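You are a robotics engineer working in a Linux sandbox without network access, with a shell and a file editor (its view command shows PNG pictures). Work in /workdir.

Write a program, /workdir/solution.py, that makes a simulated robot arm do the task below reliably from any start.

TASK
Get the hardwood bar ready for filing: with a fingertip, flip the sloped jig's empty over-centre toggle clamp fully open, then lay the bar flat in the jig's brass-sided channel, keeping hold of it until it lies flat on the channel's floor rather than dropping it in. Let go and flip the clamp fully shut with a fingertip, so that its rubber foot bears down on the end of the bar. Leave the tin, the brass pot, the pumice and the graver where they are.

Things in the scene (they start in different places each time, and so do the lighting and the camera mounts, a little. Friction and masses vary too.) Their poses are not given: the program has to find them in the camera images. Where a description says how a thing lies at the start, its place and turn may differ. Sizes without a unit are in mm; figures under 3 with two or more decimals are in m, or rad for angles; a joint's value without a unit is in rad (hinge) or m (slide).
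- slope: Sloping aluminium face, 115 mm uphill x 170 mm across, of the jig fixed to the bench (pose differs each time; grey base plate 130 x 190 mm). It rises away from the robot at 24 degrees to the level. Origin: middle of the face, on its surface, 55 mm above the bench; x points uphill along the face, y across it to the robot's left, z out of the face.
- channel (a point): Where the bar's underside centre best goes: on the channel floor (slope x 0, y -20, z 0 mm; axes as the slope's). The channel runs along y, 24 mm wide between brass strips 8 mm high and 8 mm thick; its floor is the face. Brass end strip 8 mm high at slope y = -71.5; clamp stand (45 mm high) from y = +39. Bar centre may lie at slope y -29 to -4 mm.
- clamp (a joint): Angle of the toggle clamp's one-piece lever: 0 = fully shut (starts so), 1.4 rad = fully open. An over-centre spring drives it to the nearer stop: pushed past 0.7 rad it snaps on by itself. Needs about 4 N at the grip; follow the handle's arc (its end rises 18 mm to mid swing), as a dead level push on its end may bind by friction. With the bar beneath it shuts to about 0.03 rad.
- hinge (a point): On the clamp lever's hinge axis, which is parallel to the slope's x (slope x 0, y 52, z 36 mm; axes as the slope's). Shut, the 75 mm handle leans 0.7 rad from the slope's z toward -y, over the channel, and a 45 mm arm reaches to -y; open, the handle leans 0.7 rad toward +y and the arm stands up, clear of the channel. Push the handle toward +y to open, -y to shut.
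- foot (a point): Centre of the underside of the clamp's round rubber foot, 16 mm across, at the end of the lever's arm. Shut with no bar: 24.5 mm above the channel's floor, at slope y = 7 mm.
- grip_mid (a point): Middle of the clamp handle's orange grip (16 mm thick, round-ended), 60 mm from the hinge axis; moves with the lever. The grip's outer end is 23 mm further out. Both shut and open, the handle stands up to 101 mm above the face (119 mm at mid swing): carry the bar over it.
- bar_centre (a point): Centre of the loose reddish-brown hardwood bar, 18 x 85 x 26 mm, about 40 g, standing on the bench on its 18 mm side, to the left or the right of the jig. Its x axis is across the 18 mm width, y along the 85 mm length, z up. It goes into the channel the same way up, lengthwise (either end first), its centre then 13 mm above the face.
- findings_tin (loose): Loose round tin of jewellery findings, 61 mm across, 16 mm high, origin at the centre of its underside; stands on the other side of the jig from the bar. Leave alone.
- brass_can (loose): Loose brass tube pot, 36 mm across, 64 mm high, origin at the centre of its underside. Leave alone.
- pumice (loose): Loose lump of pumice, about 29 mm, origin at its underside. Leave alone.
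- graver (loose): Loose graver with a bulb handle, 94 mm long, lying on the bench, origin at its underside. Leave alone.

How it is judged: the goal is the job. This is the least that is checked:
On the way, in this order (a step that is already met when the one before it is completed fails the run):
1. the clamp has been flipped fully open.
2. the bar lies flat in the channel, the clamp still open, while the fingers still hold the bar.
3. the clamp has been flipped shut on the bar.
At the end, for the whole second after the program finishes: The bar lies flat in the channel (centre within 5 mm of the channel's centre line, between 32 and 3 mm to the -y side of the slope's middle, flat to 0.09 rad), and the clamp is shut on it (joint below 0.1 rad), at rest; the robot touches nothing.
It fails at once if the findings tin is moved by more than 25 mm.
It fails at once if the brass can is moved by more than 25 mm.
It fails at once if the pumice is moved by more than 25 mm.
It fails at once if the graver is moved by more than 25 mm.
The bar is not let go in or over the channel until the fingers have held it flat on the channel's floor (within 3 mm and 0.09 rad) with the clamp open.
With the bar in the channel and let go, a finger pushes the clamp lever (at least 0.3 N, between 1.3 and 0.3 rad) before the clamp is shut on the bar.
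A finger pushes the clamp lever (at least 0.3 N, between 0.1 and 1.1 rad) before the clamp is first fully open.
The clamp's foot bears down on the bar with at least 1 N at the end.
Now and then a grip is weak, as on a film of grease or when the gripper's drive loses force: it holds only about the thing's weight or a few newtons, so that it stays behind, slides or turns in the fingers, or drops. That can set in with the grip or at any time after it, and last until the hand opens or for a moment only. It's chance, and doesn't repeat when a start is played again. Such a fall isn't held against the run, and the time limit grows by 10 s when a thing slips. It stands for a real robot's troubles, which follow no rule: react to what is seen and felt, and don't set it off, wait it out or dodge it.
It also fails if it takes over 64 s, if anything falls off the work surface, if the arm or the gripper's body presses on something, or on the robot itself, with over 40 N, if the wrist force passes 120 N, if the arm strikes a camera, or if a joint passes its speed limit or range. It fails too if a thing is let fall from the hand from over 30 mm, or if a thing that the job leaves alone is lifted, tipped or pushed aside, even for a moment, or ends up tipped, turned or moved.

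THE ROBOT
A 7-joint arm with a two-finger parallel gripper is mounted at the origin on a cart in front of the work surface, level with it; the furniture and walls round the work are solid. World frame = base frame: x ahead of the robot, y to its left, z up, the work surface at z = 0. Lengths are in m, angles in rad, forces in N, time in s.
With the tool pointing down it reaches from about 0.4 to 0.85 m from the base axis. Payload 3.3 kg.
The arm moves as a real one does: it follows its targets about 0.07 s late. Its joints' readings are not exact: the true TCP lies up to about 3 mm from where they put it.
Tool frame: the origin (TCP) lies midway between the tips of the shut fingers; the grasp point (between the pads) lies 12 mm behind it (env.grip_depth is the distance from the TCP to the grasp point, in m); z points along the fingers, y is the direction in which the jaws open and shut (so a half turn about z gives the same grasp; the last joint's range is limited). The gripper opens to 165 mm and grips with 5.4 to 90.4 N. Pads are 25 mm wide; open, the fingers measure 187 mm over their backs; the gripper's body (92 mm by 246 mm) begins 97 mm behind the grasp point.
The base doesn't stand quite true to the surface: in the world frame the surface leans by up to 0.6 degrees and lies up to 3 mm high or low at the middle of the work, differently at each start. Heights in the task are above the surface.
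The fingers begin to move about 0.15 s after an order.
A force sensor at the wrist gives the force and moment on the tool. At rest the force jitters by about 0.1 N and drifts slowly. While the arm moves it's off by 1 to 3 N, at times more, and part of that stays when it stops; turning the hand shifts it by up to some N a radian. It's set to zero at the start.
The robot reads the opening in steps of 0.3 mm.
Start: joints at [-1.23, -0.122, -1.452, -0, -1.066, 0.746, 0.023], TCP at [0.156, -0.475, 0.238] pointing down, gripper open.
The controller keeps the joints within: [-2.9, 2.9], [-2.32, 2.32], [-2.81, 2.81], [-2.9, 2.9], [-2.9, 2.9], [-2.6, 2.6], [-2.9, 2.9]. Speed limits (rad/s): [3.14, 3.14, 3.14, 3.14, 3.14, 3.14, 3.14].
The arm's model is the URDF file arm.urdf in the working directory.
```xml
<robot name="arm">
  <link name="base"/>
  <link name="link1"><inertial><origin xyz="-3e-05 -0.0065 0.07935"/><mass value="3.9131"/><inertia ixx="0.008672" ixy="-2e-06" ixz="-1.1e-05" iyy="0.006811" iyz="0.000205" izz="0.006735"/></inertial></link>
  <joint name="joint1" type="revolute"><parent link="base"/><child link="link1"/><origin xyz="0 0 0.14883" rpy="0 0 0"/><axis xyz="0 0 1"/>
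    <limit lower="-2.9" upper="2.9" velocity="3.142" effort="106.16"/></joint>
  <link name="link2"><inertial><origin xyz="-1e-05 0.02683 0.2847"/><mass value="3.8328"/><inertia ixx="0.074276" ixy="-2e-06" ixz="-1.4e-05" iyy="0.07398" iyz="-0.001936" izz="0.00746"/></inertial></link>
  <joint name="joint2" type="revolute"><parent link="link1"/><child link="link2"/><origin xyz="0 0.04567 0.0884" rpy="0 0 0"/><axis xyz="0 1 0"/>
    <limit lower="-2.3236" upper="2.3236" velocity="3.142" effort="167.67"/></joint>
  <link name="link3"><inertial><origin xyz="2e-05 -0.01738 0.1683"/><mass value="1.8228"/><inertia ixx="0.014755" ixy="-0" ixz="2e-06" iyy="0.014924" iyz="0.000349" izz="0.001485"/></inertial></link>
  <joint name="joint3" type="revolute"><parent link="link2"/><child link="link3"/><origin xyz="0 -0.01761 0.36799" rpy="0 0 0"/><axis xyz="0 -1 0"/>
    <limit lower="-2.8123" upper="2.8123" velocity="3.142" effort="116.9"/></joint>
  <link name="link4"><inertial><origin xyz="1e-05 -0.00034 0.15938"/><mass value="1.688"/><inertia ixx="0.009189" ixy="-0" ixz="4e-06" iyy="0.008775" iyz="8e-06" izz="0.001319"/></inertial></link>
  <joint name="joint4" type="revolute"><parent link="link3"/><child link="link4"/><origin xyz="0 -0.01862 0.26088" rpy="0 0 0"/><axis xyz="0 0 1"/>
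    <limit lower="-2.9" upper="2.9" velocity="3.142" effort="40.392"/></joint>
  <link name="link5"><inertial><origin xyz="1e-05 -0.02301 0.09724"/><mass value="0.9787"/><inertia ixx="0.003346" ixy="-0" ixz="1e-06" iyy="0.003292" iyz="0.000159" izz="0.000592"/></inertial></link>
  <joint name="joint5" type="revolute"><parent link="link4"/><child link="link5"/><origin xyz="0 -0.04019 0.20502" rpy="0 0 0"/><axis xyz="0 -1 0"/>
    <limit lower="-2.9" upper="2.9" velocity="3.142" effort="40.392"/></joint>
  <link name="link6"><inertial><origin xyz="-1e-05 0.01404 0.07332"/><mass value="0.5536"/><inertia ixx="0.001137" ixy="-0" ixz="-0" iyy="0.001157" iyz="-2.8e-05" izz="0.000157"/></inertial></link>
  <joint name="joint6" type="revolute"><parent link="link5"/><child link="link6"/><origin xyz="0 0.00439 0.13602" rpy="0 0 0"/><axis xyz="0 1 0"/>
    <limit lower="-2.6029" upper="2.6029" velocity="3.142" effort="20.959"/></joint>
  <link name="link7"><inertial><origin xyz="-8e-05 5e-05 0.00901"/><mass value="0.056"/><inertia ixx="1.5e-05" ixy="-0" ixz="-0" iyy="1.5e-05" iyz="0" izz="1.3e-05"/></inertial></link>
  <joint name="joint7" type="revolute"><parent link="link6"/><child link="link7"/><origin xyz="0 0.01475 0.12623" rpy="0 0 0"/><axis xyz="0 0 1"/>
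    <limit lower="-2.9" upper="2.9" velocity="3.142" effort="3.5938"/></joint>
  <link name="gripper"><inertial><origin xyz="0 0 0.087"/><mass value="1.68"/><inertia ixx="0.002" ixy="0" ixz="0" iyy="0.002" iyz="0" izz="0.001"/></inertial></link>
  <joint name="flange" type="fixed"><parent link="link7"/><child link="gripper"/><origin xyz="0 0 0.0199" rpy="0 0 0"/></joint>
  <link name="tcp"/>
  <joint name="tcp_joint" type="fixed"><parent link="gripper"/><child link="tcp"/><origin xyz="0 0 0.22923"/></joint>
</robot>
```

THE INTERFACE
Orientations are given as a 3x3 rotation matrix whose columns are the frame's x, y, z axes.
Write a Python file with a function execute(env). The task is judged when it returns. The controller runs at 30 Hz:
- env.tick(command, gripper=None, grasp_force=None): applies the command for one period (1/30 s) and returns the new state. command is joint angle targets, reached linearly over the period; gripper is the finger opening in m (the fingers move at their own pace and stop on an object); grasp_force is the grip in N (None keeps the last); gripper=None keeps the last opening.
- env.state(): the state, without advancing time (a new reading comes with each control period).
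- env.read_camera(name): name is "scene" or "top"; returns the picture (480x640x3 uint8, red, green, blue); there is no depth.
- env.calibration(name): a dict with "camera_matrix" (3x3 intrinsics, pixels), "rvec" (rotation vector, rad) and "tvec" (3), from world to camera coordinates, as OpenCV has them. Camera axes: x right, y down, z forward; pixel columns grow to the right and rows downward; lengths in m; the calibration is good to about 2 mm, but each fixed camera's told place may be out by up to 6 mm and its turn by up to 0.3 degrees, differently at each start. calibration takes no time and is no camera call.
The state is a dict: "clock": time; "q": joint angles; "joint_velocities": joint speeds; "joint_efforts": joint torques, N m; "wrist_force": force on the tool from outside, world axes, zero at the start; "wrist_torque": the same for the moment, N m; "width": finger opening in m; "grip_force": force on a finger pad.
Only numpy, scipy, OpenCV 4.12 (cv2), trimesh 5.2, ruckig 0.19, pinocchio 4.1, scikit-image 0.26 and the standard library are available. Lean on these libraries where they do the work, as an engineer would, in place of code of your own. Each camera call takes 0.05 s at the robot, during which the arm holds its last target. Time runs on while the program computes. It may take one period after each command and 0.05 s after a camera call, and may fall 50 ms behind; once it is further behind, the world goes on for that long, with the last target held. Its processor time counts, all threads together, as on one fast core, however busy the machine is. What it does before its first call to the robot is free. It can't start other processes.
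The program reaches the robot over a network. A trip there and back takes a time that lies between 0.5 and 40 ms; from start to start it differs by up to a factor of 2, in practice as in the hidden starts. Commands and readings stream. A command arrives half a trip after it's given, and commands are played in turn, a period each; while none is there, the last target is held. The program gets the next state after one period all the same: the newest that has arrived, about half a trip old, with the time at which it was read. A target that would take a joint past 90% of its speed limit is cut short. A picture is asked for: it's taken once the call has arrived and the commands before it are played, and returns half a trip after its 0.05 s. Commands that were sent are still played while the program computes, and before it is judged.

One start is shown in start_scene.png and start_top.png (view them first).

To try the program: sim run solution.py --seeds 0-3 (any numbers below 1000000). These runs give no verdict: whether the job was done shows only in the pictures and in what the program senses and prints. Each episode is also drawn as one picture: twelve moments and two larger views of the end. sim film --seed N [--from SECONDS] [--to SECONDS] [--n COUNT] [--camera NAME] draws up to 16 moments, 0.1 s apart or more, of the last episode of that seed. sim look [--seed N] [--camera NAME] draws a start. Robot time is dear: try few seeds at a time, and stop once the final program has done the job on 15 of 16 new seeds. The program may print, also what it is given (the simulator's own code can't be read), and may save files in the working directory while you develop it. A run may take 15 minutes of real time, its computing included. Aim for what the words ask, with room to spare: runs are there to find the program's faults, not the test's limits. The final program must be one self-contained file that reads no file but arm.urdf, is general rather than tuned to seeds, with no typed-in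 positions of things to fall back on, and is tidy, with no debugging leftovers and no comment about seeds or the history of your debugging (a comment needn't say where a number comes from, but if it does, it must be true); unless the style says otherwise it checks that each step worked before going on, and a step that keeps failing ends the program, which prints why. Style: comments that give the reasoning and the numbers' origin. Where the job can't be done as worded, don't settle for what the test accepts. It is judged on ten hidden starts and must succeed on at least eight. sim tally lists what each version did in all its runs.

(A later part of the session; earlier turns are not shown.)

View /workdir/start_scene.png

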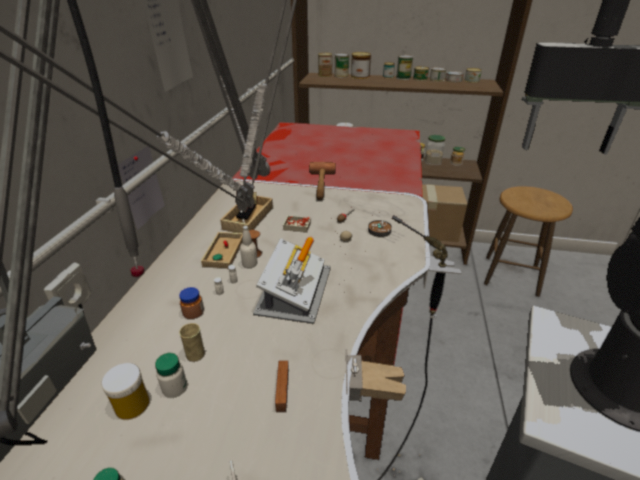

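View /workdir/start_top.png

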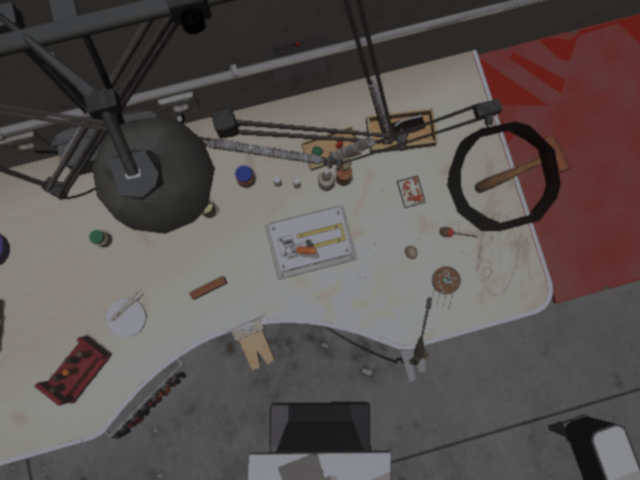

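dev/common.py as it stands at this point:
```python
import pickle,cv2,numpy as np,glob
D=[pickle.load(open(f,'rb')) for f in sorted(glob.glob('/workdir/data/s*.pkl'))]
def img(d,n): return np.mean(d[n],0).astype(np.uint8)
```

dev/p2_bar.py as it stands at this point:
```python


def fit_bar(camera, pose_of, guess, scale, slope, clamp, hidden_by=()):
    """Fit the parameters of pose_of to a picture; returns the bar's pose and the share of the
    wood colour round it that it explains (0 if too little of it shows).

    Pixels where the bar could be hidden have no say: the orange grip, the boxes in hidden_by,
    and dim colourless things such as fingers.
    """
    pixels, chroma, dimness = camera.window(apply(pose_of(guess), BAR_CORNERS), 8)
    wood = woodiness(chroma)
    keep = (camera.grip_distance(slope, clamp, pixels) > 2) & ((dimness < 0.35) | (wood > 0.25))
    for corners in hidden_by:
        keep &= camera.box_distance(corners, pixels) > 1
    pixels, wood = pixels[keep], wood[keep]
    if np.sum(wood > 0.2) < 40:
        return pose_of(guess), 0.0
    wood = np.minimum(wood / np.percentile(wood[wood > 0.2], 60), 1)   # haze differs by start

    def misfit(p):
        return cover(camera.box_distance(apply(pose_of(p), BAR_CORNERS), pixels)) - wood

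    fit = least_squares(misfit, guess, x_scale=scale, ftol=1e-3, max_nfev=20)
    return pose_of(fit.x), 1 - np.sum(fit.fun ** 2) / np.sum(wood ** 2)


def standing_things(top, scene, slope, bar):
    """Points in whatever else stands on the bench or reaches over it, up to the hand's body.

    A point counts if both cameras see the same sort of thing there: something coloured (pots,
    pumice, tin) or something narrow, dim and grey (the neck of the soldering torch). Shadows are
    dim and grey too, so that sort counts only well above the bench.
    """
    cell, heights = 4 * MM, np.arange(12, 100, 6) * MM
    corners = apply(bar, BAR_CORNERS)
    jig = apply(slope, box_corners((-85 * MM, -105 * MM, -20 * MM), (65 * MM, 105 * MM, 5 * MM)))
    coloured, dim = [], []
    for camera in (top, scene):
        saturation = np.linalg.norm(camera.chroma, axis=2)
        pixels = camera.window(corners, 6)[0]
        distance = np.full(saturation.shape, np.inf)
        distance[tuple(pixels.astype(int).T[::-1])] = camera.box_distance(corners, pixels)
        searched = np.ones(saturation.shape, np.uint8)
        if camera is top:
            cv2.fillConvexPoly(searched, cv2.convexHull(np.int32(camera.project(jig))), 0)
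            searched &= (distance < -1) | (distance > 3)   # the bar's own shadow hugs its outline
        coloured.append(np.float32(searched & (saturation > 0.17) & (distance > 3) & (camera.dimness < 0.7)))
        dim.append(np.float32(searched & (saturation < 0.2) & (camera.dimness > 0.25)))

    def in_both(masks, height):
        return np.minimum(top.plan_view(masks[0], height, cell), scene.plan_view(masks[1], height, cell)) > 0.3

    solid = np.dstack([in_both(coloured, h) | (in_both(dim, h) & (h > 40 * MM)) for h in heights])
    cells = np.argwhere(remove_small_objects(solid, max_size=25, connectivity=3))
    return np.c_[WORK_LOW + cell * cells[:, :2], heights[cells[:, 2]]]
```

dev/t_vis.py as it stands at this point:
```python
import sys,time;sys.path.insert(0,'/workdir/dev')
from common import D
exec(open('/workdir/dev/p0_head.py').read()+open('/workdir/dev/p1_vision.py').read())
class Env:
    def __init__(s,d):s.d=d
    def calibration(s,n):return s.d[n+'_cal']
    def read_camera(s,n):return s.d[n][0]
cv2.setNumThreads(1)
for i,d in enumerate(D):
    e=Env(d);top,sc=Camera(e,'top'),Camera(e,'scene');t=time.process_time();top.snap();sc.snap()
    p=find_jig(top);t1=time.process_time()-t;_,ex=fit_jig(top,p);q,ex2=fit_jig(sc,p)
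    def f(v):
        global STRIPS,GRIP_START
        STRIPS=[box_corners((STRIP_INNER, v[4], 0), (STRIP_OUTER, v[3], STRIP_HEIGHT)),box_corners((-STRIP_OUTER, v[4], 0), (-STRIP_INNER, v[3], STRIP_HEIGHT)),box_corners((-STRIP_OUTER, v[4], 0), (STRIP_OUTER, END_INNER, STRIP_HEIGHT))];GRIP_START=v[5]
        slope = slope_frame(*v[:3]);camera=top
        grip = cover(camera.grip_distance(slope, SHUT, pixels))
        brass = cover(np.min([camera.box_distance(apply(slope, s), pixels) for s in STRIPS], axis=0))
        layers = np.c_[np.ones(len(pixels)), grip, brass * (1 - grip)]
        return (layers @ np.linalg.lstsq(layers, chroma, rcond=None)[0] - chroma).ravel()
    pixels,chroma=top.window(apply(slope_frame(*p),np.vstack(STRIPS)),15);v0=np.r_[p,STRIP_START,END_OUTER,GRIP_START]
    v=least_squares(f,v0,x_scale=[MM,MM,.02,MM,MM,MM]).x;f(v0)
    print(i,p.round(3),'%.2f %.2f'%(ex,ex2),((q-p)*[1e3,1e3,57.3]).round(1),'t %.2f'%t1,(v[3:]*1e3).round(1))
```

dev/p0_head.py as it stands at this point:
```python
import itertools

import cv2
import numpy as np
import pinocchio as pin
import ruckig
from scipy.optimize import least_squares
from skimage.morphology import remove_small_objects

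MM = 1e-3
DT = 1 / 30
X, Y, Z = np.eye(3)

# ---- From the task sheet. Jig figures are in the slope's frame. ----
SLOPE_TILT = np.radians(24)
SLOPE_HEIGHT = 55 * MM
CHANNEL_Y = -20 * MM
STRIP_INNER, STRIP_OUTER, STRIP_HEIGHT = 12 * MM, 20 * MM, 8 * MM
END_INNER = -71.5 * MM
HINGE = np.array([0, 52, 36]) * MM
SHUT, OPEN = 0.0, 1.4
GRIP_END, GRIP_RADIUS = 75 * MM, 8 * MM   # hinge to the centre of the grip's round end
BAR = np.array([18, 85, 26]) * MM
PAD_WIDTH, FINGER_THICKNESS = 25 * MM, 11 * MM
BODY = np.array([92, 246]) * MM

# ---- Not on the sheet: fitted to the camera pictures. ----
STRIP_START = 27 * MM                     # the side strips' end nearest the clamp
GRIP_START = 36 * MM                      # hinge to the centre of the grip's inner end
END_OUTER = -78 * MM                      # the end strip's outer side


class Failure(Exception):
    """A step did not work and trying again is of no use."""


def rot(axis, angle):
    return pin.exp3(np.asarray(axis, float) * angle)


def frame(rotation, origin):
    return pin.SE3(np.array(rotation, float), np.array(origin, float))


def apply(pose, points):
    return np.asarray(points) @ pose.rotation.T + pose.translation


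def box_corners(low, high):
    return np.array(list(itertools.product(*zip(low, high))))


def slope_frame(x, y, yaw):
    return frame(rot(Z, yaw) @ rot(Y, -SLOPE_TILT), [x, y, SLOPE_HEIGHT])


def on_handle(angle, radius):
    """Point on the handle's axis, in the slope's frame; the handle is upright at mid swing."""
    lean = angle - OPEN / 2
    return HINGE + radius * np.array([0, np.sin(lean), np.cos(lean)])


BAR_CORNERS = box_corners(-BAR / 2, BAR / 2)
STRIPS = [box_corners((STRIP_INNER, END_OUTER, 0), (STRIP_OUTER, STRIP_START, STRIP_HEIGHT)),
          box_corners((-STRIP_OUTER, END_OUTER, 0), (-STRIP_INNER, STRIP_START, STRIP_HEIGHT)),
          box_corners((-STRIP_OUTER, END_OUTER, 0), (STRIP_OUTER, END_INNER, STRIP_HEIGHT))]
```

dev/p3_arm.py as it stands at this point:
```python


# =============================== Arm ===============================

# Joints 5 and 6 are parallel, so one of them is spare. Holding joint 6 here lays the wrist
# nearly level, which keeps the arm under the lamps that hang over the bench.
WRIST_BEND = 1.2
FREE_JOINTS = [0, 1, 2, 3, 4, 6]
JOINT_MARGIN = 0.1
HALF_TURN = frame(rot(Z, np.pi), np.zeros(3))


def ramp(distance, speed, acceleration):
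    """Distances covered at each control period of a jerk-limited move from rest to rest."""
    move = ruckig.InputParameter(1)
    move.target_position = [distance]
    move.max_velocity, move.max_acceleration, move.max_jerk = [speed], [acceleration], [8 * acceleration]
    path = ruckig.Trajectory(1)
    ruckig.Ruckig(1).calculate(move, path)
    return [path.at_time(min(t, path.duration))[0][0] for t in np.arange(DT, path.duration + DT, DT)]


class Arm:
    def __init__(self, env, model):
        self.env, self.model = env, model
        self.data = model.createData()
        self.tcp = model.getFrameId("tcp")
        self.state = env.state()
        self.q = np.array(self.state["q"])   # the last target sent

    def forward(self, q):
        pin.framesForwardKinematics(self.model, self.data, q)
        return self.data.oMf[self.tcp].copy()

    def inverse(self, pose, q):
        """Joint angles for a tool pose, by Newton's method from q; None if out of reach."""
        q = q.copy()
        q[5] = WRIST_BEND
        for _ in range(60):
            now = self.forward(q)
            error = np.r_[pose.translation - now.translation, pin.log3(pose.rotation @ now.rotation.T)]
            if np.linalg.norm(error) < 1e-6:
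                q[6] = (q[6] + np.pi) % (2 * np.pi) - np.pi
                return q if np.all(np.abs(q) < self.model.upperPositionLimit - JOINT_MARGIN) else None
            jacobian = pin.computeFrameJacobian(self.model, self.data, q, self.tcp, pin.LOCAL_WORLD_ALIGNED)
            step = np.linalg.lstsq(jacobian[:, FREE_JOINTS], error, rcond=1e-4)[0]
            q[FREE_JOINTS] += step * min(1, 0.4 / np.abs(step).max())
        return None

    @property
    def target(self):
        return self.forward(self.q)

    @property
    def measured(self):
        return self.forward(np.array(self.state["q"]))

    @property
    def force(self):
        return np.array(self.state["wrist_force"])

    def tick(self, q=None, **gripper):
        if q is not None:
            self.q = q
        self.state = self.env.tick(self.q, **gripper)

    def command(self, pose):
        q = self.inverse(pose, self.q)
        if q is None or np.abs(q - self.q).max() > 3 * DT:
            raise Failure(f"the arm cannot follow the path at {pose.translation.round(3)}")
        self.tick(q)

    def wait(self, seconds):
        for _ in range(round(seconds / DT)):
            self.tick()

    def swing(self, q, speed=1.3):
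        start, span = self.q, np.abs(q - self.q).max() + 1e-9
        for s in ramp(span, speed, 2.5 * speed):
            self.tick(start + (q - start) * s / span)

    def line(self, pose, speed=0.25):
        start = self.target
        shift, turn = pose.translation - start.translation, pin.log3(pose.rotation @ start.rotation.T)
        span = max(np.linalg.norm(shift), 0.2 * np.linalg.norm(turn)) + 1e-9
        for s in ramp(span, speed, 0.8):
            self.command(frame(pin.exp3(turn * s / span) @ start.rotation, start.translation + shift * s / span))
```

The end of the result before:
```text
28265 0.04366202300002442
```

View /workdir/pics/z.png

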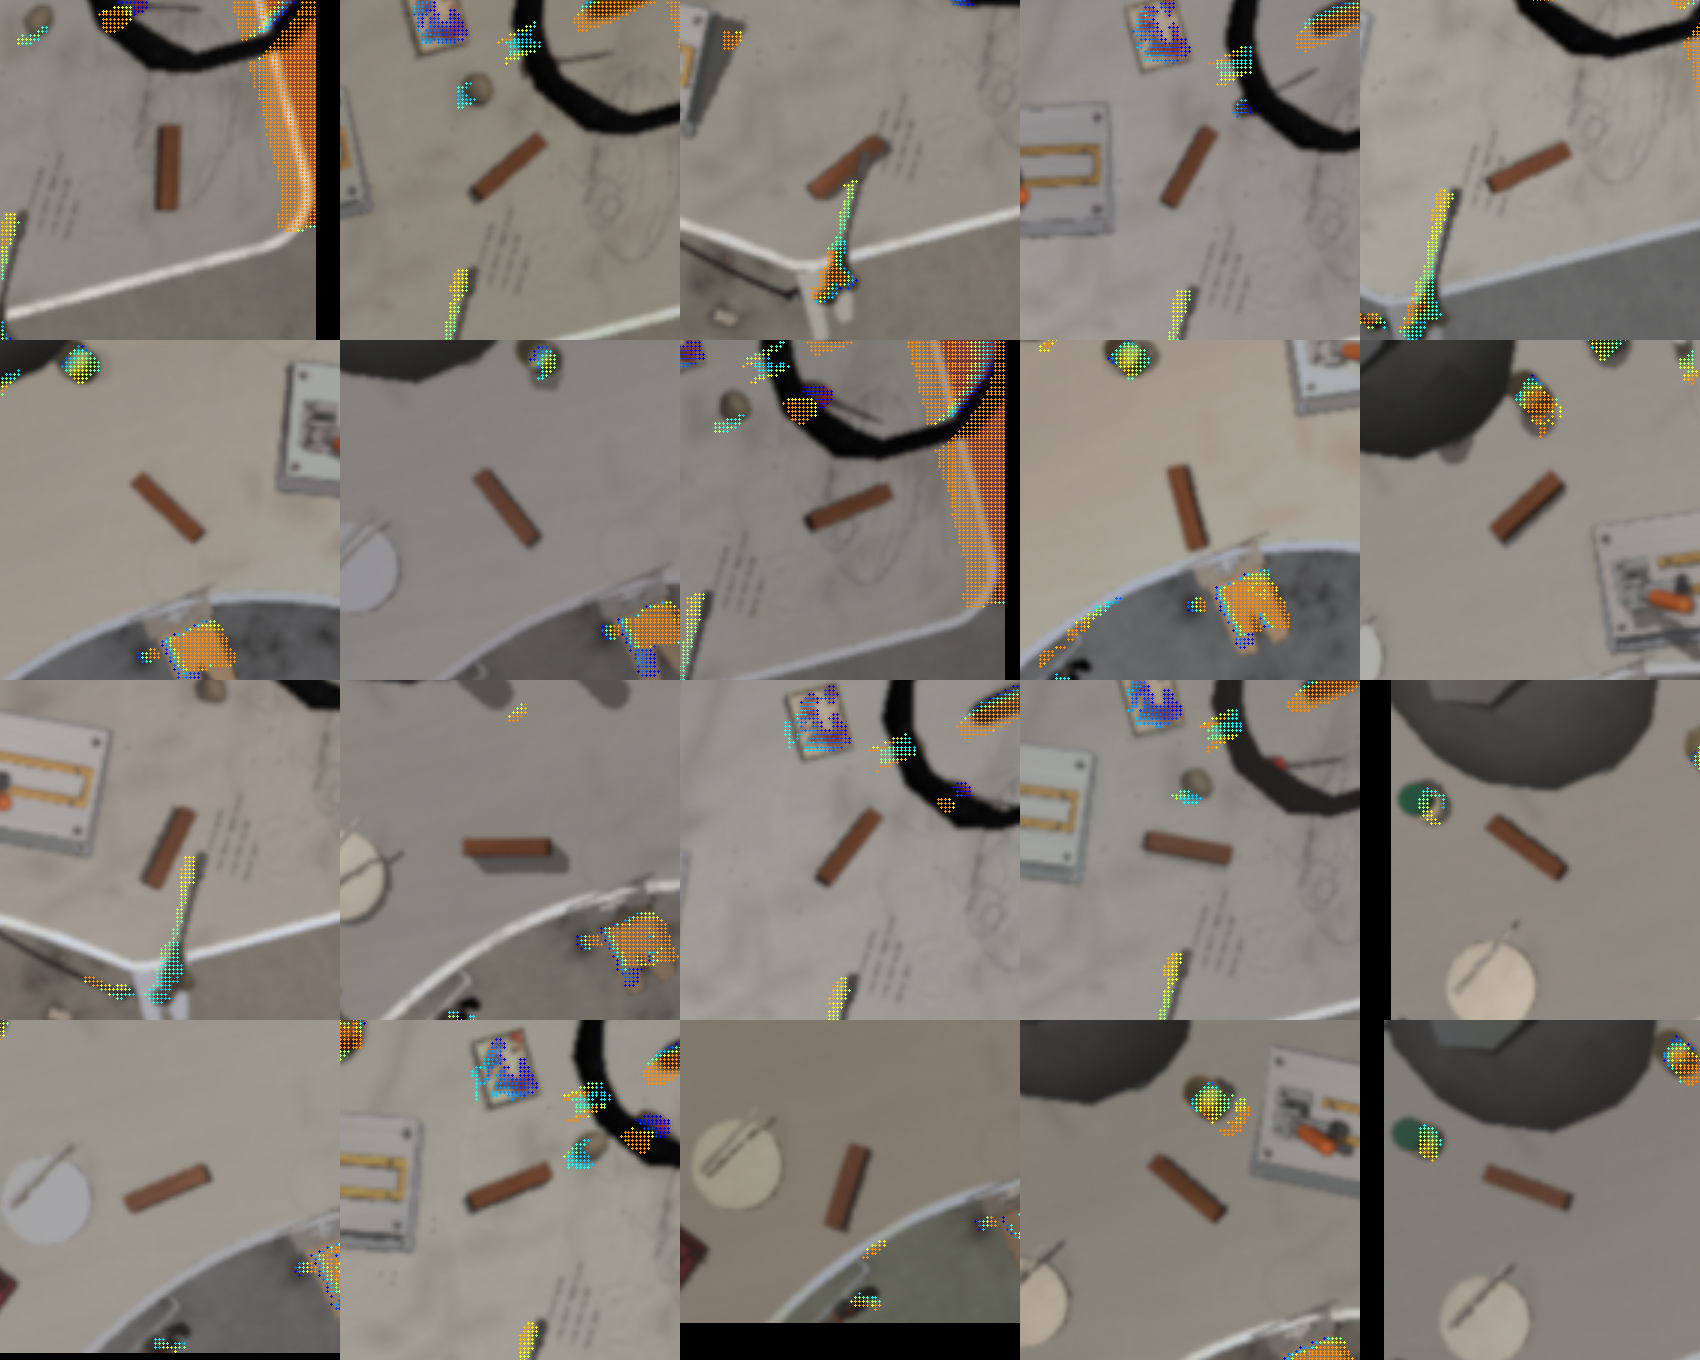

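```bash
cd /workdir; sed -i '/the bar.s own shadow hugs/d' dev/p2_bar.py; python dev/t_bar3.py | tail -1
```

View /workdir/pics/z.png

```text
28265 0.054042245000005096
```

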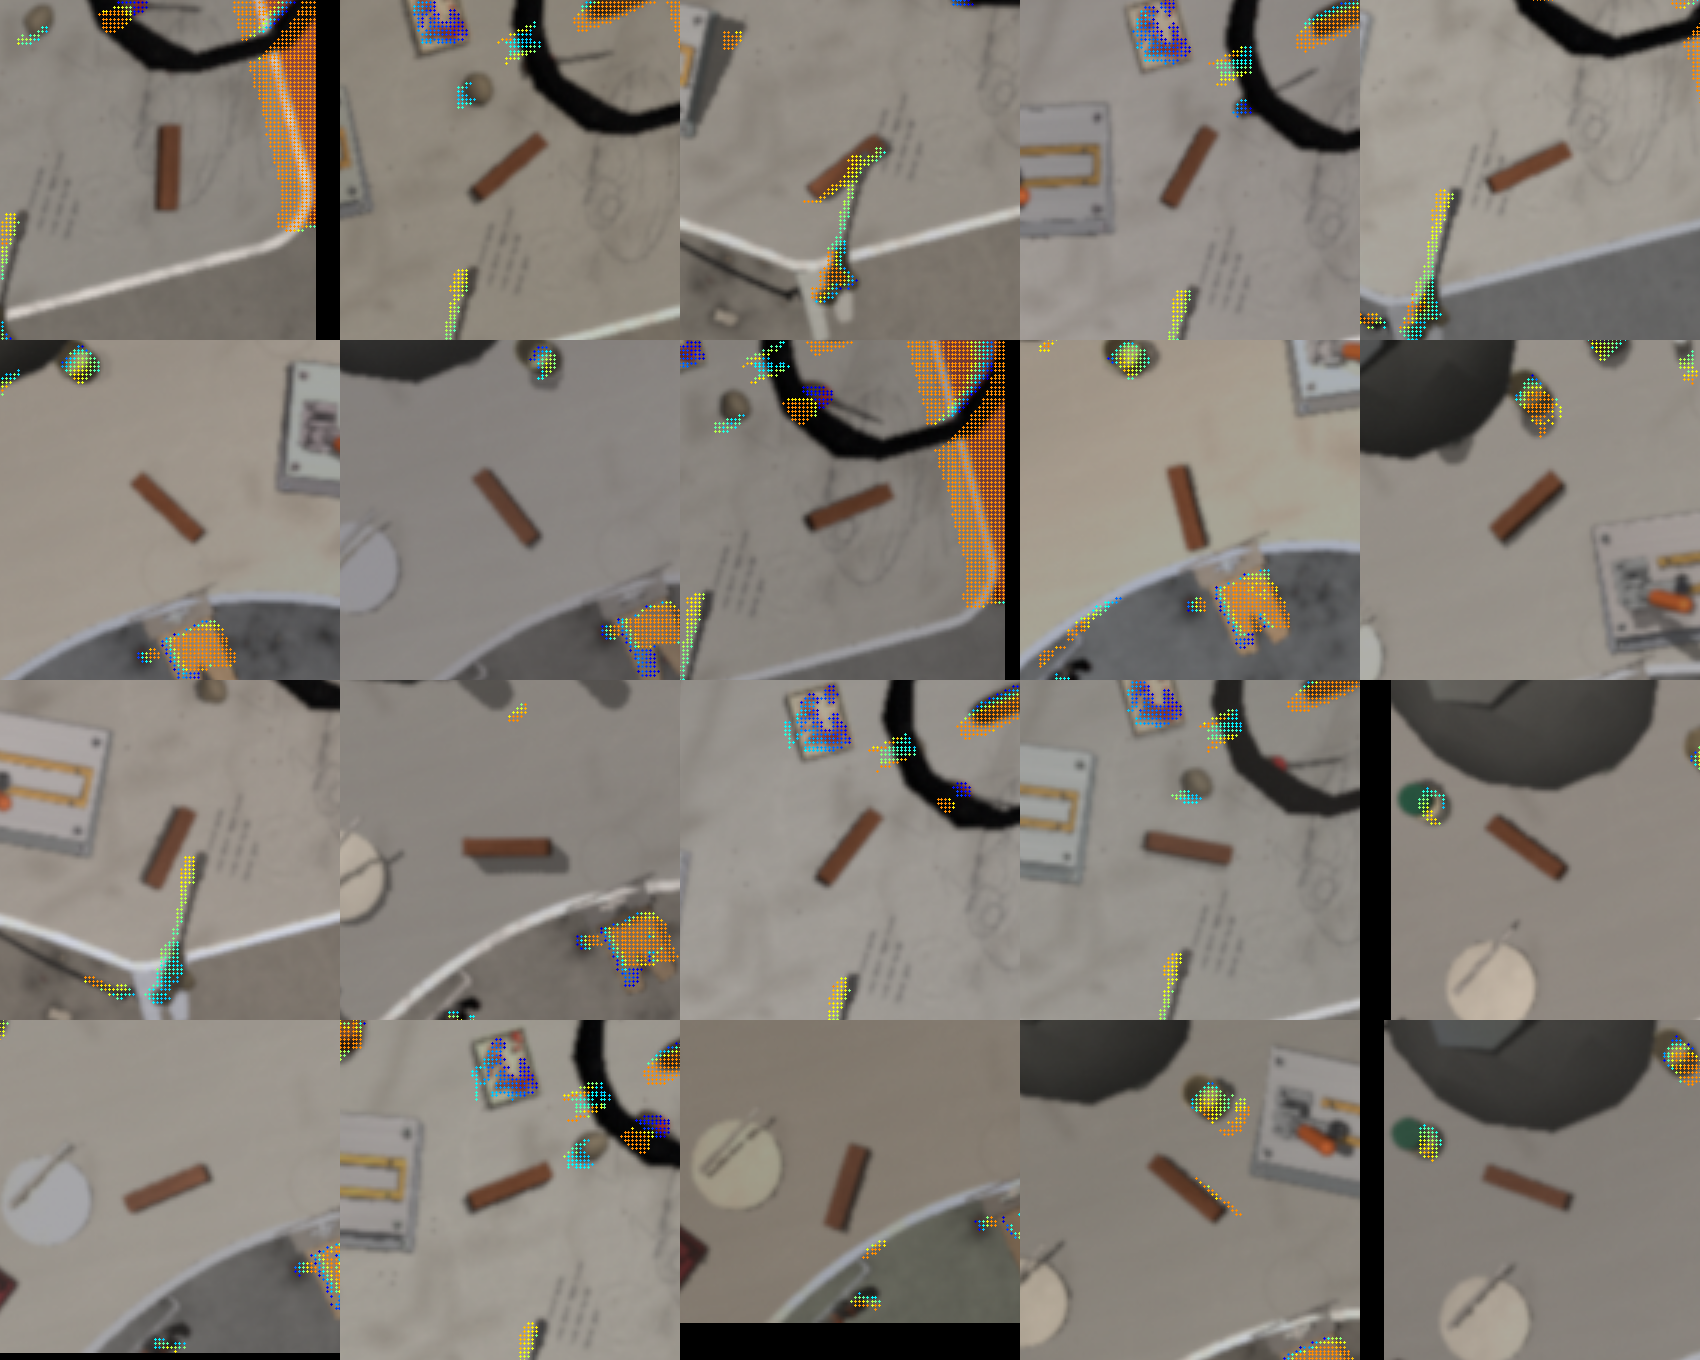

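```bash
cd /workdir; python - <<'E'
s=open('dev/p2_bar.py').read()
s=s.replace("""        dim.append(np.float32(searched & (saturation < 0.2) & (camera.dimness > 0.25)))
""","""        grey = searched & (saturation < 0.2) & (camera.dimness > 0.25)
        # The bar's own shadow hugs its outline: keep there only what carries on from further out.
        dim.append(np.float32(grey & cv2.dilate(grey & (distance > 5), np.ones((9, 9)), iterations=2)))
""").replace("camera.window(corners, 6)","camera.window(corners, 7)")
s+='''

def clamp_angle(cameras, slope):
    """The lever's angle: where along its arc the grip, the most vivid thing there, shows."""
    angles = np.linspace(SHUT, OPEN, 36)
    arc = apply(slope, [on_handle(a, r) for a in angles for r in (GRIP_START, GRIP_END)])
    vividness = np.zeros(len(angles))
    for camera in cameras:
        pixels, chroma, dimness = camera.window(arc, 5)
        vivid = np.minimum(woodiness(chroma), 1) * np.maximum(chroma[:, 1], 0) * (dimness < 0.6)
        for i, angle in enumerate(angles):
            vividness[i] += np.average(vivid, weights=cover(camera.grip_distance(slope, angle, pixels)))
    return angles[np.argmax(vividness)] if vividness.max() > 0.1 else None
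'''
open('dev/p2_bar.py','w').write(s)
E
python dev/t_bar3.py | tail -1; python -c "
import cv2;i=cv2.imread('pics/z.png');cv2.imwrite('pics/z.png',cv2.resize(np:=cv2.hconcat([i[:340,680:1020],i[680:1020,:340],i[1020:,1020:1360]]),None,fx=1.5,fy=1.5))"
cat >> dev/p3_arm.py <<'E'

    def feel(self, direction, reach, speed, force=5.0):
        """Move until something pushes back; returns the tool's pose there, or None after `reach`.

        The wrist sensor is off by up to 3 N while the arm moves, so a push only counts if it is
        still there once the arm has stopped. The arm is left pressing.
        """
        self.wait(0.15)
        start, unloaded = self.target, self.force
        for s in np.arange(speed * DT, reach + speed * DT, speed * DT):
            self.command(moved(start, direction * s))
            if (unloaded - self.force) @ direction > force:
                self.wait(0.15)
                if (unloaded - self.force) @ direction > 0.8 * force:
                    return self.measured
        return None

    def fingers(self, opening, force=None):
        """Open or close the fingers and wait until they have stopped; returns the opening."""
        self.tick(gripper=opening, grasp_force=force)
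        self.wait(0.25)   # they start 0.15 s after the order
        widths = [np.inf] * 3
        while abs(self.state["width"] - widths[-3]) > 0.4 * MM and len(widths) < 60:
            widths.append(self.state["width"])
            self.tick()
        return self.state["width"]
E
python - <<'E'
s=open('/workdir/dev/p0_head.py').read()
s=s.replace('''def apply(pose, points):''','''def moved(pose, shift):
    return frame(pose.rotation, pose.translation + shift)


def apply(pose, points):''')
open('/workdir/dev/p0_head.py','w').write(s)
s=open('/workdir/dev/p3_arm.py').read()
a=s.index("    def swing(");b=s.index("    def line(")
s=s[:a]+'''    def swing(self, pose):
        """Move in joint space, for the long ways at travel height."""
        q = self.inverse(pose, self.q)
        if q is None:
            raise Failure(f"{pose.translation.round(3)} is out of the arm's reach")
        start, span = self.q, np.max(np.abs(q - self.q) / SWING_SPEEDS) + 1e-9
        for s in ramp(span, 1, 2.5):
            self.tick(start + (q - start) * s / span)

'''+s[b:]
s=s.replace("JOINT_MARGIN = 0.1\n","JOINT_MARGIN = 0.1\nSWING_SPEEDS = np.array([1.1, 1.1, 1.1, 1.5, 1.5, 1.5, 2.2])   # rad/s, of the 3.14 allowed\n")
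open('/workdir/dev/p3_arm.py','w').write(s)
E
cat > dev/p4_plan.py <<'E'


# =============================== Grasp planning ===============================

# The hand points down with its jaws along x, in the slope's frame or the bar's.
DOWN = np.array([[0, 1, 0], [1, 0, 0], [0, 0, -1]])
TRAVEL_HEIGHT = 0.19         # a held bar passes 30 mm over the handle (55 + 101 cos 24 = 147 mm)
TIP_HEIGHT = 12 * MM         # fingertips above the bar's underside: 4 mm clear of the strips
GRASP_OPENING = 38 * MM      # 10 mm to spare on each side of the bar
BODY_START = 100 * MM        # from the TCP: the body's 109 mm, less the fingers' carriage
AMPLE_CLEARANCE = 20 * MM
SEATED = frame(np.eye(3), [0, CHANNEL_Y, BAR[2] / 2])   # the bar in the slope's frame


def gap_to_box(points, low, high):
    """Smallest distance from the points to a box, negative by the depth if any is inside."""
    outside = np.maximum(np.array(low) - points, points - np.array(high))
    gaps = np.linalg.norm(np.maximum(outside, 0), axis=1) + np.minimum(outside.max(1), 0)
    return gaps.min(initial=np.inf)


def hand_clearance(tool, opening, points):
    """Room round the fingers and the body, all the way in along the tool's axis."""
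    local = apply(tool.inverse(), points)
    x, y = PAD_WIDTH / 2, opening / 2 + FINGER_THICKNESS
    return min(gap_to_box(local, (-x, -y, -1), (x, y, 0)),
               gap_to_box(local, (*-BODY / 2, -1), (*BODY / 2, -BODY_START)))


def jig_points(slope):
    """Points on the parts of the jig that a hand beside it could strike, clamp open."""
    rim = [(x, y, 0) for x in np.linspace(-57.5, 57.5, 13) for y in (-85, 85)]
    rim += [(x, y, 0) for y in np.linspace(-85, 85, 19) for x in (-57.5, 57.5)]
    handle = [on_handle(OPEN, r) + GRIP_RADIUS * side
              for r in np.linspace(0, GRIP_END, 10) for side in (X, -X, Y, -Y, Z)]
    return apply(slope, np.vstack([np.array(rim) * MM, handle]))


def near(points, centre):
    return points[np.linalg.norm(points[:, :2] - centre[:2], axis=1) < 0.22]


def grasp_in_bar(offset, lean):
    """Tool pose in the bar's frame: `offset` along the bar and leaning toward its -y end."""
    return frame(rot(X, lean) @ DOWN, [0, offset, TIP_HEIGHT + PAD_WIDTH / 2 * np.sin(lean) - BAR[2] / 2])


def plan_grasp(arm, bar, slope, things):
    """Choose a grasp with room both at the bar and at the channel.

    Upright and central is best; the hand moves along the bar and leans only as far as its
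    neighbours make it. In the channel it leans away from the clamp, which settles which end
    goes first. Returns the bar's pose with that end as +y, the grasp and its clearance.
    """
    at_bar = near(np.vstack([things, jig_points(slope)]), bar.translation)
    at_jig = near(things, slope.translation)
    options = []
    for offset, lean in itertools.product(np.array([0, -13, 13, -26]) * MM, np.radians([0, 12, 24, 36])):
        grasp = grasp_in_bar(offset, lean)
        jig_room = hand_clearance(slope * SEATED * grasp, GRASP_OPENING, at_jig)
        for end in (bar, bar * HALF_TURN):
            room = min(hand_clearance(end * grasp, GRASP_OPENING, at_bar), jig_room + 5 * MM)
            merit = min(room, AMPLE_CLEARANCE) - 0.15 * abs(offset) - 6 * MM * lean
            options += [(merit, end, grasp * flip, room) for flip in (pin.SE3.Identity(), HALF_TURN)]
    reachable = []
    for merit, end, grasp, room in sorted(options, key=lambda option: -option[0]):
        if reachable and merit < reachable[0][0] - 1 * MM:
            break
        pick, place = arm.inverse(end * grasp, arm.q), arm.inverse(slope * SEATED * grasp, arm.q)
        if pick is not None and place is not None:
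            reachable.append((merit, abs(pick[6] - arm.q[6]) + abs(place[6] - pick[6]), end, grasp, room))
    if not reachable:
        raise Failure("the bar is out of the arm's reach")
    return min(reachable, key=lambda option: option[1])[2:]   # the least turning of the wrist


def plan_way_out(bar, grasp, points):
    """Level shift, zero if possible, after which bar and hand can rise straight up."""
    points = near(points, bar.translation)

    def bar_clearance(shift, headroom):
        return gap_to_box(apply(moved(bar, shift).inverse(), points), -BAR / 2, BAR / 2 + headroom * Z)

    def merit(shift):
        path = [shift * part + 10 * MM * Z for part in (0.33, 0.67, 1)]
        rise = [shift + height * Z for height in np.arange(25, 126, 25) * MM]
        room = min([hand_clearance(moved(bar * grasp, s), BAR[0], points) for s in path + rise]
                   + [bar_clearance(s, 0) for s in path] + [bar_clearance(shift, TRAVEL_HEIGHT)])
        return min(room, 12 * MM) - 0.04 * np.linalg.norm(shift)

    if merit(np.zeros(3)) >= 12 * MM:
        return np.zeros(3)
    return max([np.zeros(3)] + [rot(Z, heading) @ X * length for length in (0.025, 0.05, 0.075)
                                for heading in np.radians(np.arange(0, 360, 45))], key=merit)
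E
cat > dev/p5_job.py <<'E'


# =============================== The job ===============================

GRIP_FORCE = 30.0
TOUCH_SPEED = 0.012   # onto a hard floor: the arm is about 17 N/mm stiff that way and stops 1 mm late
SIDE_SPEED = 0.03     # sideways it is some eight times softer
ATTEMPTS = 3


class Job:
    def __init__(self, env):
        self.arm = Arm(env, MODEL)
        self.top, self.scene = Camera(env, "top"), Camera(env, "scene")
        self.slope = self.things = None
        self.flip = pin.SE3.Identity()

    def say(self, text):
        print(f"{self.arm.state['clock']:5.1f} s  {text}")

    def run(self):
        self.locate_jig()
        bar = self.find_bar()
        self.things = standing_things(self.top, self.scene, self.slope, bar)
        self.flip_clamp(OPEN)
        grasp = self.pick(bar)
        self.lay_in(grasp)
        self.flip_clamp(SHUT)

    def at(self, x, y, z):
        """Tool pose square to the slope, jaws across the channel, with whichever half turn is nearer."""
        poses = [self.slope * frame(DOWN, [x, y, z]) * flip for flip in (pin.SE3.Identity(), HALF_TURN)]
        return max(poses, key=lambda pose: pose.rotation[:, 1] @ self.arm.target.rotation[:, 1])

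    def in_slope(self, pose):
        return apply(self.slope.inverse(), pose.translation)

    def rise(self):
        here = self.arm.target
        self.arm.line(moved(here, max(TRAVEL_HEIGHT - here.translation[2], 0) * Z))

    def locate_jig(self):
        """Find the jig in the pictures, then by touch.

        The cameras can be a centimetre out and the arm 3 mm, but the bar has only 3 mm to spare
        on each side. Touching the jig places it in the arm's own readings, which cancels both.
        """
        self.top.snap()
        self.scene.snap()
        by_top = find_jig(self.top)
        by_scene, explained = fit_jig(self.scene, by_top)
        if explained < 0.4:
            raise Failure("the two cameras do not agree on where the jig is")
        # The top camera has the better view of the turn.
        self.slope = slope_frame(*(by_top + (by_scene - by_top) * [0.5, 0.5, 0.25]))
        self.feel_jig()
        self.top.register(self.slope.translation, slope_frame(*by_top).translation)
        self.scene.register(self.slope.translation, slope_frame(*by_scene).translation)

    def feel_jig(self):
        arm = self.arm
        uphill, along, normal = self.slope.rotation.T.copy()
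        y, z = -45 * MM, 3.5 * MM   # clear of the shut lever, and halfway up the strips

        def touch(direction, reach, speed, what):
            pose = arm.feel(direction, reach, speed)
            if pose is None:
                raise Failure(f"{what} is not where the cameras put it")
            return self.in_slope(pose)

        # The face, with a finger on each side of the channel and 14 mm to spare for each.
        arm.tick(gripper=2 * (STRIP_OUTER + 14 * MM))
        arm.swing(self.at(0, y, 0.145))
        arm.line(self.at(0, y, 18 * MM))
        height = touch(-normal, 35 * MM, TOUCH_SPEED, "the slope")[2]
        self.slope = moved(self.slope, normal * height)
        arm.line(self.at(0, y, z))

        # Both side strips: the middle of the two touches is the channel's centre line.
        upper = touch(uphill, 35 * MM, SIDE_SPEED, "the lower strip")[0]
        arm.line(self.at(upper - 20 * MM, y, z), 0.1)
        lower = touch(-uphill, 18 * MM, SIDE_SPEED, "the upper strip")[0]
        across = arm.state["width"] - (upper - lower)
        if abs(across - 2 * STRIP_OUTER) > 3 * MM:
            raise Failure(f"the channel feels {across / MM:.1f} mm wide over its strips")
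        self.slope = moved(self.slope, uphill * (upper + lower) / 2)

        # The end strip, from outside, with the fingers shut. Narrowed first, they pass inside
        # the screws at the face's corners.
        end = END_OUTER - PAD_WIDTH / 2
        arm.line(self.at(0, y, z + 1 * MM), 0.1)
        arm.tick(gripper=2 * (STRIP_OUTER + 4 * MM))
        arm.line(self.at(0, end - 15 * MM, z + 1 * MM), 0.15)
        arm.fingers(0, 10)
        shift = touch(along, 32 * MM, SIDE_SPEED, "the end strip")[1] - end
        self.slope = moved(self.slope, along * shift)
        arm.line(self.at(0, end - 5 * MM, 20 * MM))
        self.say(f"jig felt {(upper + lower) / 2 / MM:.1f}, {shift / MM:.1f}, {height / MM:.1f} mm from where it was seen {across/MM:.1f}")

    def flip_clamp(self, goal):
        """Push the handle's end over centre with the side of the shut fingertips."""
        arm = self.arm
        start, way = OPEN - goal, np.sign(goal - OPEN / 2)

        def behind_handle(part, gap=0.0):
            # The push ends 0.25 rad past the centre; the spring does the rest. The fingertip
            # climbs a little faster than the handle's end, so friction helps instead of binding.
            end = on_handle(start + way * part * (OPEN / 2 + 0.25), GRIP_END)
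            return self.at(*(end - way * (GRIP_RADIUS + PAD_WIDTH / 2 + gap) * Y - (15 - 7 * part) * MM * Z))

        for _ in range(ATTEMPTS):
            arm.tick(gripper=0, grasp_force=10)
            ready = behind_handle(0, gap=8 * MM)
            above = moved(ready, self.slope.rotation[:, 2] * 55 * MM)
            if goal == SHUT or self.in_slope(arm.target)[1] > 0:
                arm.line(above)
            arm.line(ready)
            arm.line(behind_handle(0), 0.05)
            unloaded, hardest = arm.force, 0
            for part in ramp(1, 0.8, 3):
                arm.command(behind_handle(part))
                hardest = max(hardest, np.linalg.norm(arm.force - unloaded))
                if hardest > 30:
                    break
            arm.wait(0.1)
            arm.line(self.at(*self.in_slope(arm.target)[:2], 0.145))
            self.scene.snap()
            angle = clamp_angle([self.scene], self.slope)
            self.say(f"clamp pushed with {hardest:.1f} N, now at {angle}")
            if angle is not None and abs(angle - goal) < 0.2:
                return
        raise Failure("the clamp does not flip")

    def find_bar(self):
        cell = 3 * MM
        plan = self.top.plan_view(np.minimum(woodiness(self.top.chroma), 0.5), 20 * MM, cell)
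        g=best_matches(plan,cell,[BAR_CORNERS],np.radians(np.arange(0,180,12)),.07,3)[0]
        bar,e=fit_bar(self.top,lambda v:frame(rot(Z,v[2]),[v[0],v[1],self.slope.translation[2]-SLOPE_HEIGHT+.013]),g,[MM,MM,.02],self.slope,SHUT)
        self.say(f'bar {bar.translation.round(3)} {e:.2f}')
        return bar

    def pick(self, bar):
        arm = self.arm
        bar, grasp, room = plan_grasp(arm, bar, self.slope, self.things)
        way_out = plan_way_out(bar, grasp, np.vstack([self.things, jig_points(self.slope)]))
        self.say(f"grasp {grasp.translation.round(3)} lean {np.degrees(np.arccos(-grasp.rotation[2,2])):.0f} room {room/MM:.0f} out {way_out.round(3)}")
        tool = bar * grasp
        axis = tool.rotation[:, 2]
        arm.tick(gripper=GRASP_OPENING)
        arm.swing(moved(tool, axis * (TRAVEL_HEIGHT - tool.translation[2]) / axis[2]))
        arm.line(moved(tool, -3 * MM * Z))
        bench = arm.feel(-Z, 20 * MM, TOUCH_SPEED)
        if bench is None:
            raise Failure("no bench")
        self.say(f"bench {(bench.translation[2]+TIP_HEIGHT-tool.translation[2])/MM:.1f}")
        tool = moved(tool, (bench.translation[2] + TIP_HEIGHT - tool.translation[2]) * Z)
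        arm.line(tool, 0.08)
        width = arm.fingers(0, GRIP_FORCE)
        self.say(f"grip {width/MM:.1f} {arm.state['grip_force']:.1f} dz {(arm.measured.translation-tool.translation).round(4)}")
        if way_out.any():
            arm.line(moved(tool, 10 * MM * Z))
            arm.line(moved(arm.target, way_out), 0.12)
        self.rise()
        self.say(f"risen {arm.state['width']/MM:.1f} {arm.state['grip_force']:.1f}")
        return grasp

    def in_hand(self, grasp):
        self.arm.wait(0.1)
        self.scene.snap()
        held = self.arm.measured * grasp.inverse()
        bar, explained = fit_bar(self.scene, lambda p: held * frame(rot(X, p[2]), [0, p[0], p[1]]), np.zeros(3), [MM, MM, 0.03], self.slope, OPEN)
        slip = held.inverse() * bar
        self.say(f"in hand {(slip.translation/MM).round(1)} {pin.log3(slip.rotation)[0]:.2f} {explained:.2f} w {self.arm.state['width']/MM:.1f} {self.arm.state['grip_force']:.1f}")

    def lay_in(self, grasp):
        arm = self.arm
        normal = self.slope.rotation[:, 2]
        seated = self.slope * SEATED * grasp
        hover = moved(seated, normal * 14 * MM)
        arm.swing(moved(hover, (TRAVEL_HEIGHT - hover.translation[2]) * Z))
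        self.in_hand(grasp)
        arm.line(hover)
        self.in_hand(grasp)
        floor = arm.feel(-normal, 20 * MM, TOUCH_SPEED)
        if floor is None:
            raise Failure("no floor")
        self.say(f"floor {((self.in_slope(floor)-self.in_slope(seated))/MM).round(1)} {arm.force.round(1)}")
        self.in_hand(grasp)
        arm.fingers(32 * MM)
        arm.line(moved(seated, normal * 125 * MM))


MODEL = pin.buildModelFromUrdf("arm.urdf")


def execute(env):
    cv2.setNumThreads(1)
    job = Job(env)
    try:
        job.run()
    except Failure as failure:
        job.say(f"giving up: {failure}")
E
cat dev/p[0-5]_*.py > solution.py; sim run solution.py --seeds 1-2
```

View /workdir/pics/z.png

```text
28265 0.04676772499999515
seed 1: ran (30.71 s, 0.2 s of it while the program computed)
  peaks (forces smoothed over 0.04 s; joint_speed as a share of its limit): {'wrist_N': 14.49, 'joint_speed': 0.41}
  printed:
      9.8 s  jig felt 1.4, -7.4, 1.0 mm from where it was seen 39.7
      9.8 s  bar [ 0.597 -0.29   0.014] 0.92
     13.5 s  clamp pushed with 8.1 N, now at 1.4
     13.5 s  grasp [ 0.     0.    -0.001] lean 0 room 31 out [0. 0. 0.]
     17.2 s  bench 0.4
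     18.1 s  grip 17.9 30.0 dz [-0.0006  0.0002 -0.0005]
     19.2 s  risen 17.9 30.0
     20.5 s  in hand [0.  0.5 4. ] 0.05 0.72 w 17.9 30.0
     21.6 s  in hand [-0.   9.9 13.2] 0.22 0.70 w 17.9 30.0
     23.2 s  floor [ 1.3 -0.5 -0.8] [-6.5 -0.   9.9]
     23.4 s  in hand [-0.   2.6 14.4] 0.35 0.68 w 17.9 30.0
     29.3 s  clamp pushed with 5.4 N, now at 0.0
seed 2: ran (15.47 s, 0.19 s of it while the program computed)
  peaks (forces smoothed over 0.04 s; joint_speed as a share of its limit): {'wrist_N': 19.08, 'joint_speed': 0.52}
  printed:
     10.4 s  jig felt 3.1, -6.4, -0.1 mm from where it was seen 39.7
     10.4 s  bar [ 0.482 -0.236  0.014] 0.98
     14.1 s  clamp pushed with 8.0 N, now at 1.4
     14.1 s  grasp [ 0.    -0.013  0.006] lean 36 room 19 out [0.05 0.   0.  ]
     14.2 s  giving up: [ 0.566 -0.344  0.19 ] is out of the arm's reach
seed 1 drawn, picture: /workdir/pics/film_25_1.png
seed 2 drawn, picture: /workdir/pics/film_25_2.png
2 run
```

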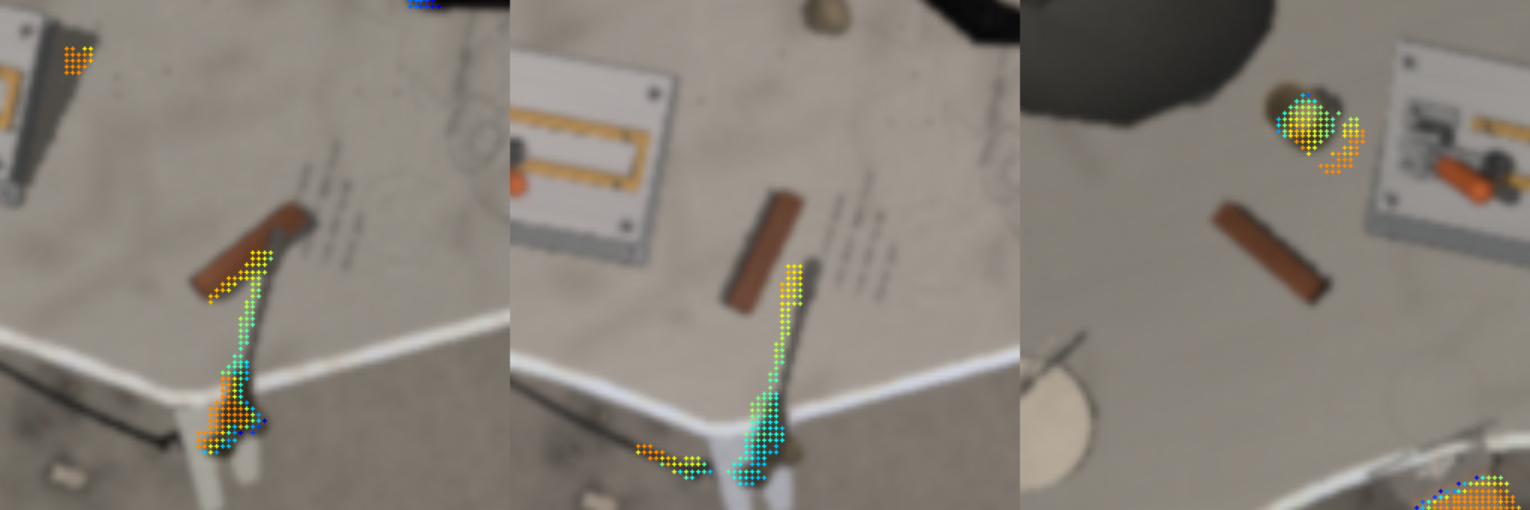

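View /workdir/pics/film_25_1.png

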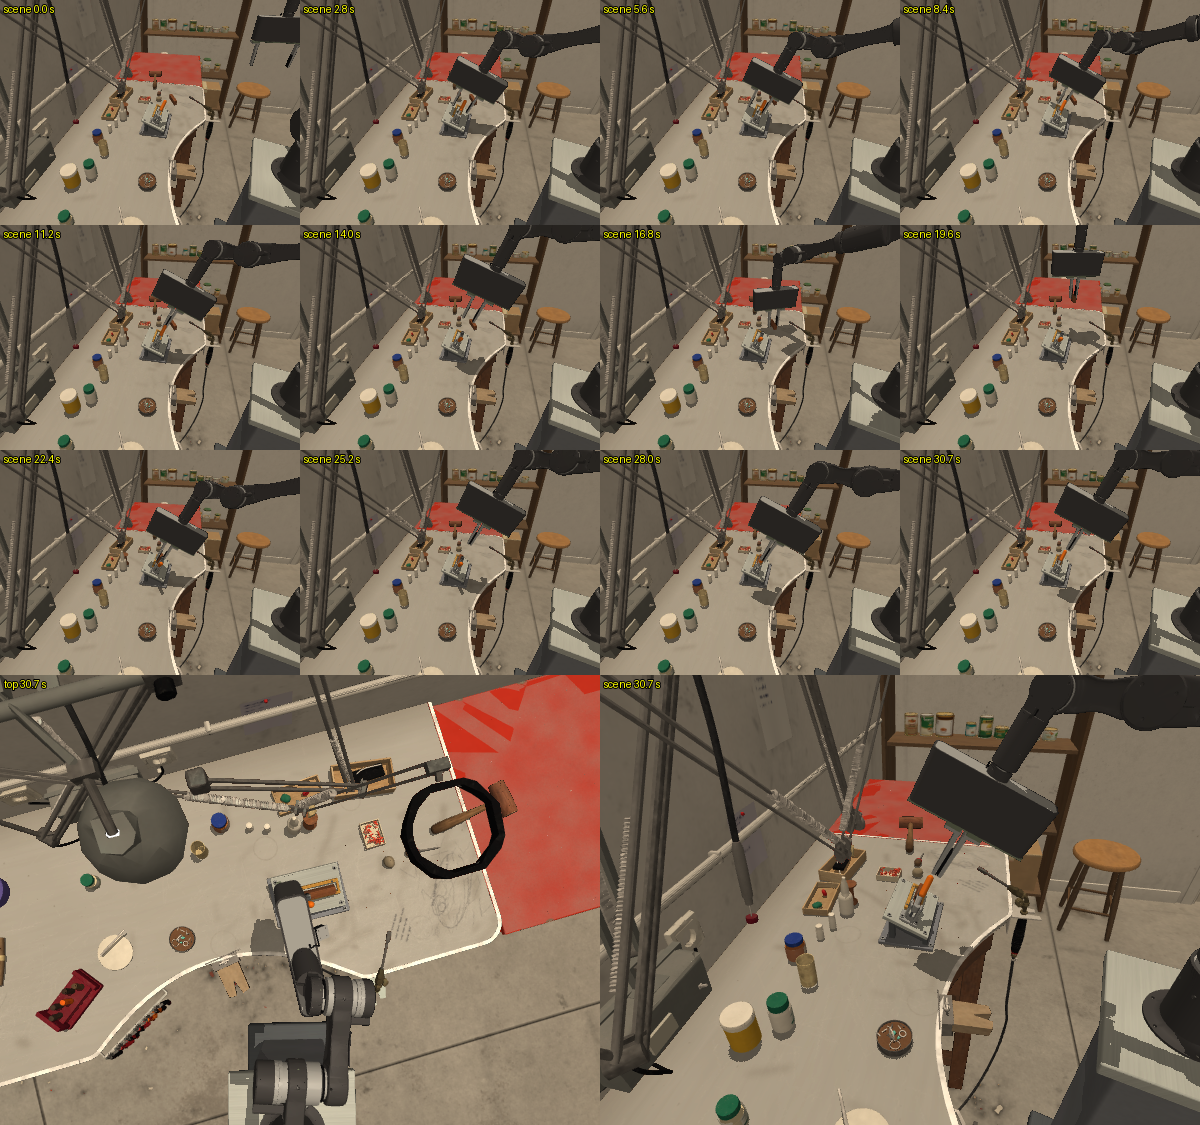

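```bash
cd /workdir; python - <<'E'
import sys;sys.path.insert(0,'dev')
from common import *
def ray(c,uv):
    R=cv2.Rodrigues(c['rvec'])[0];o=-R.T@c['tvec'];d=R.T@np.linalg.solve(c['camera_matrix'],[*uv,1]);return o,d/np.linalg.norm(d)
def tri(rs):
    A=sum(np.eye(3)-np.outer(d,d) for o,d in rs);b=sum((np.eye(3)-np.outer(d,d))@o for o,d in rs);p=np.linalg.solve(A,b);return p.round(3),[round(float(np.linalg.norm(np.cross(p-o,d))),3) for o,d in rs]
d=D[5]
def plane(c,a,b):
    o,u=ray(c,np.array(a)/2);_,v=ray(c,np.array(b)/2);return o,np.cross(u,v)
for n,t,s in(('Lspring',((660,312),(415,280)),((495,370),(365,272))),('Rspring',((672,312),(750,280)),((515,350),(548,175))),('Lrod',((660,316),(415,287)),((500,395),(0,70))),('Rrod',((690,318),(950,225)),((535,350),(612,0)))):
    o,nn=plane(d['top_cal'],*t)
    for uv in s:
        a,u=ray(d['scene_cal'],np.array(uv)/2);print(n,(a+u*((o-a)@nn)/(u@nn)).round(3))
for n,t,s in(('Lspring end',(415,280),(365,272)),('Rspring end',(750,280),(548,175))):
    print(n,tri([ray(d['top_cal'],np.array(t)/2),ray(d['scene_cal'],np.array(s)/2)]))
E
```

```text
Lspring [0.766 0.015 0.228]
Lspring [0.746 0.187 0.392]
Rspring [0.725 0.033 0.266]
Rspring [0.687 0.009 0.429]
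Lrod [0.77  0.006 0.194]
Lrod [0.724 0.402 0.557]
Rrod [ 0.75  -0.039  0.231]
Rrod [ 0.692 -0.128  0.553]
Lspring end (array([0.743, 0.196, 0.396]), [0.004, 0.004])
Rspring end (array([ 0.745, -0.095,  0.4  ]), [0.007, 0.007])
```

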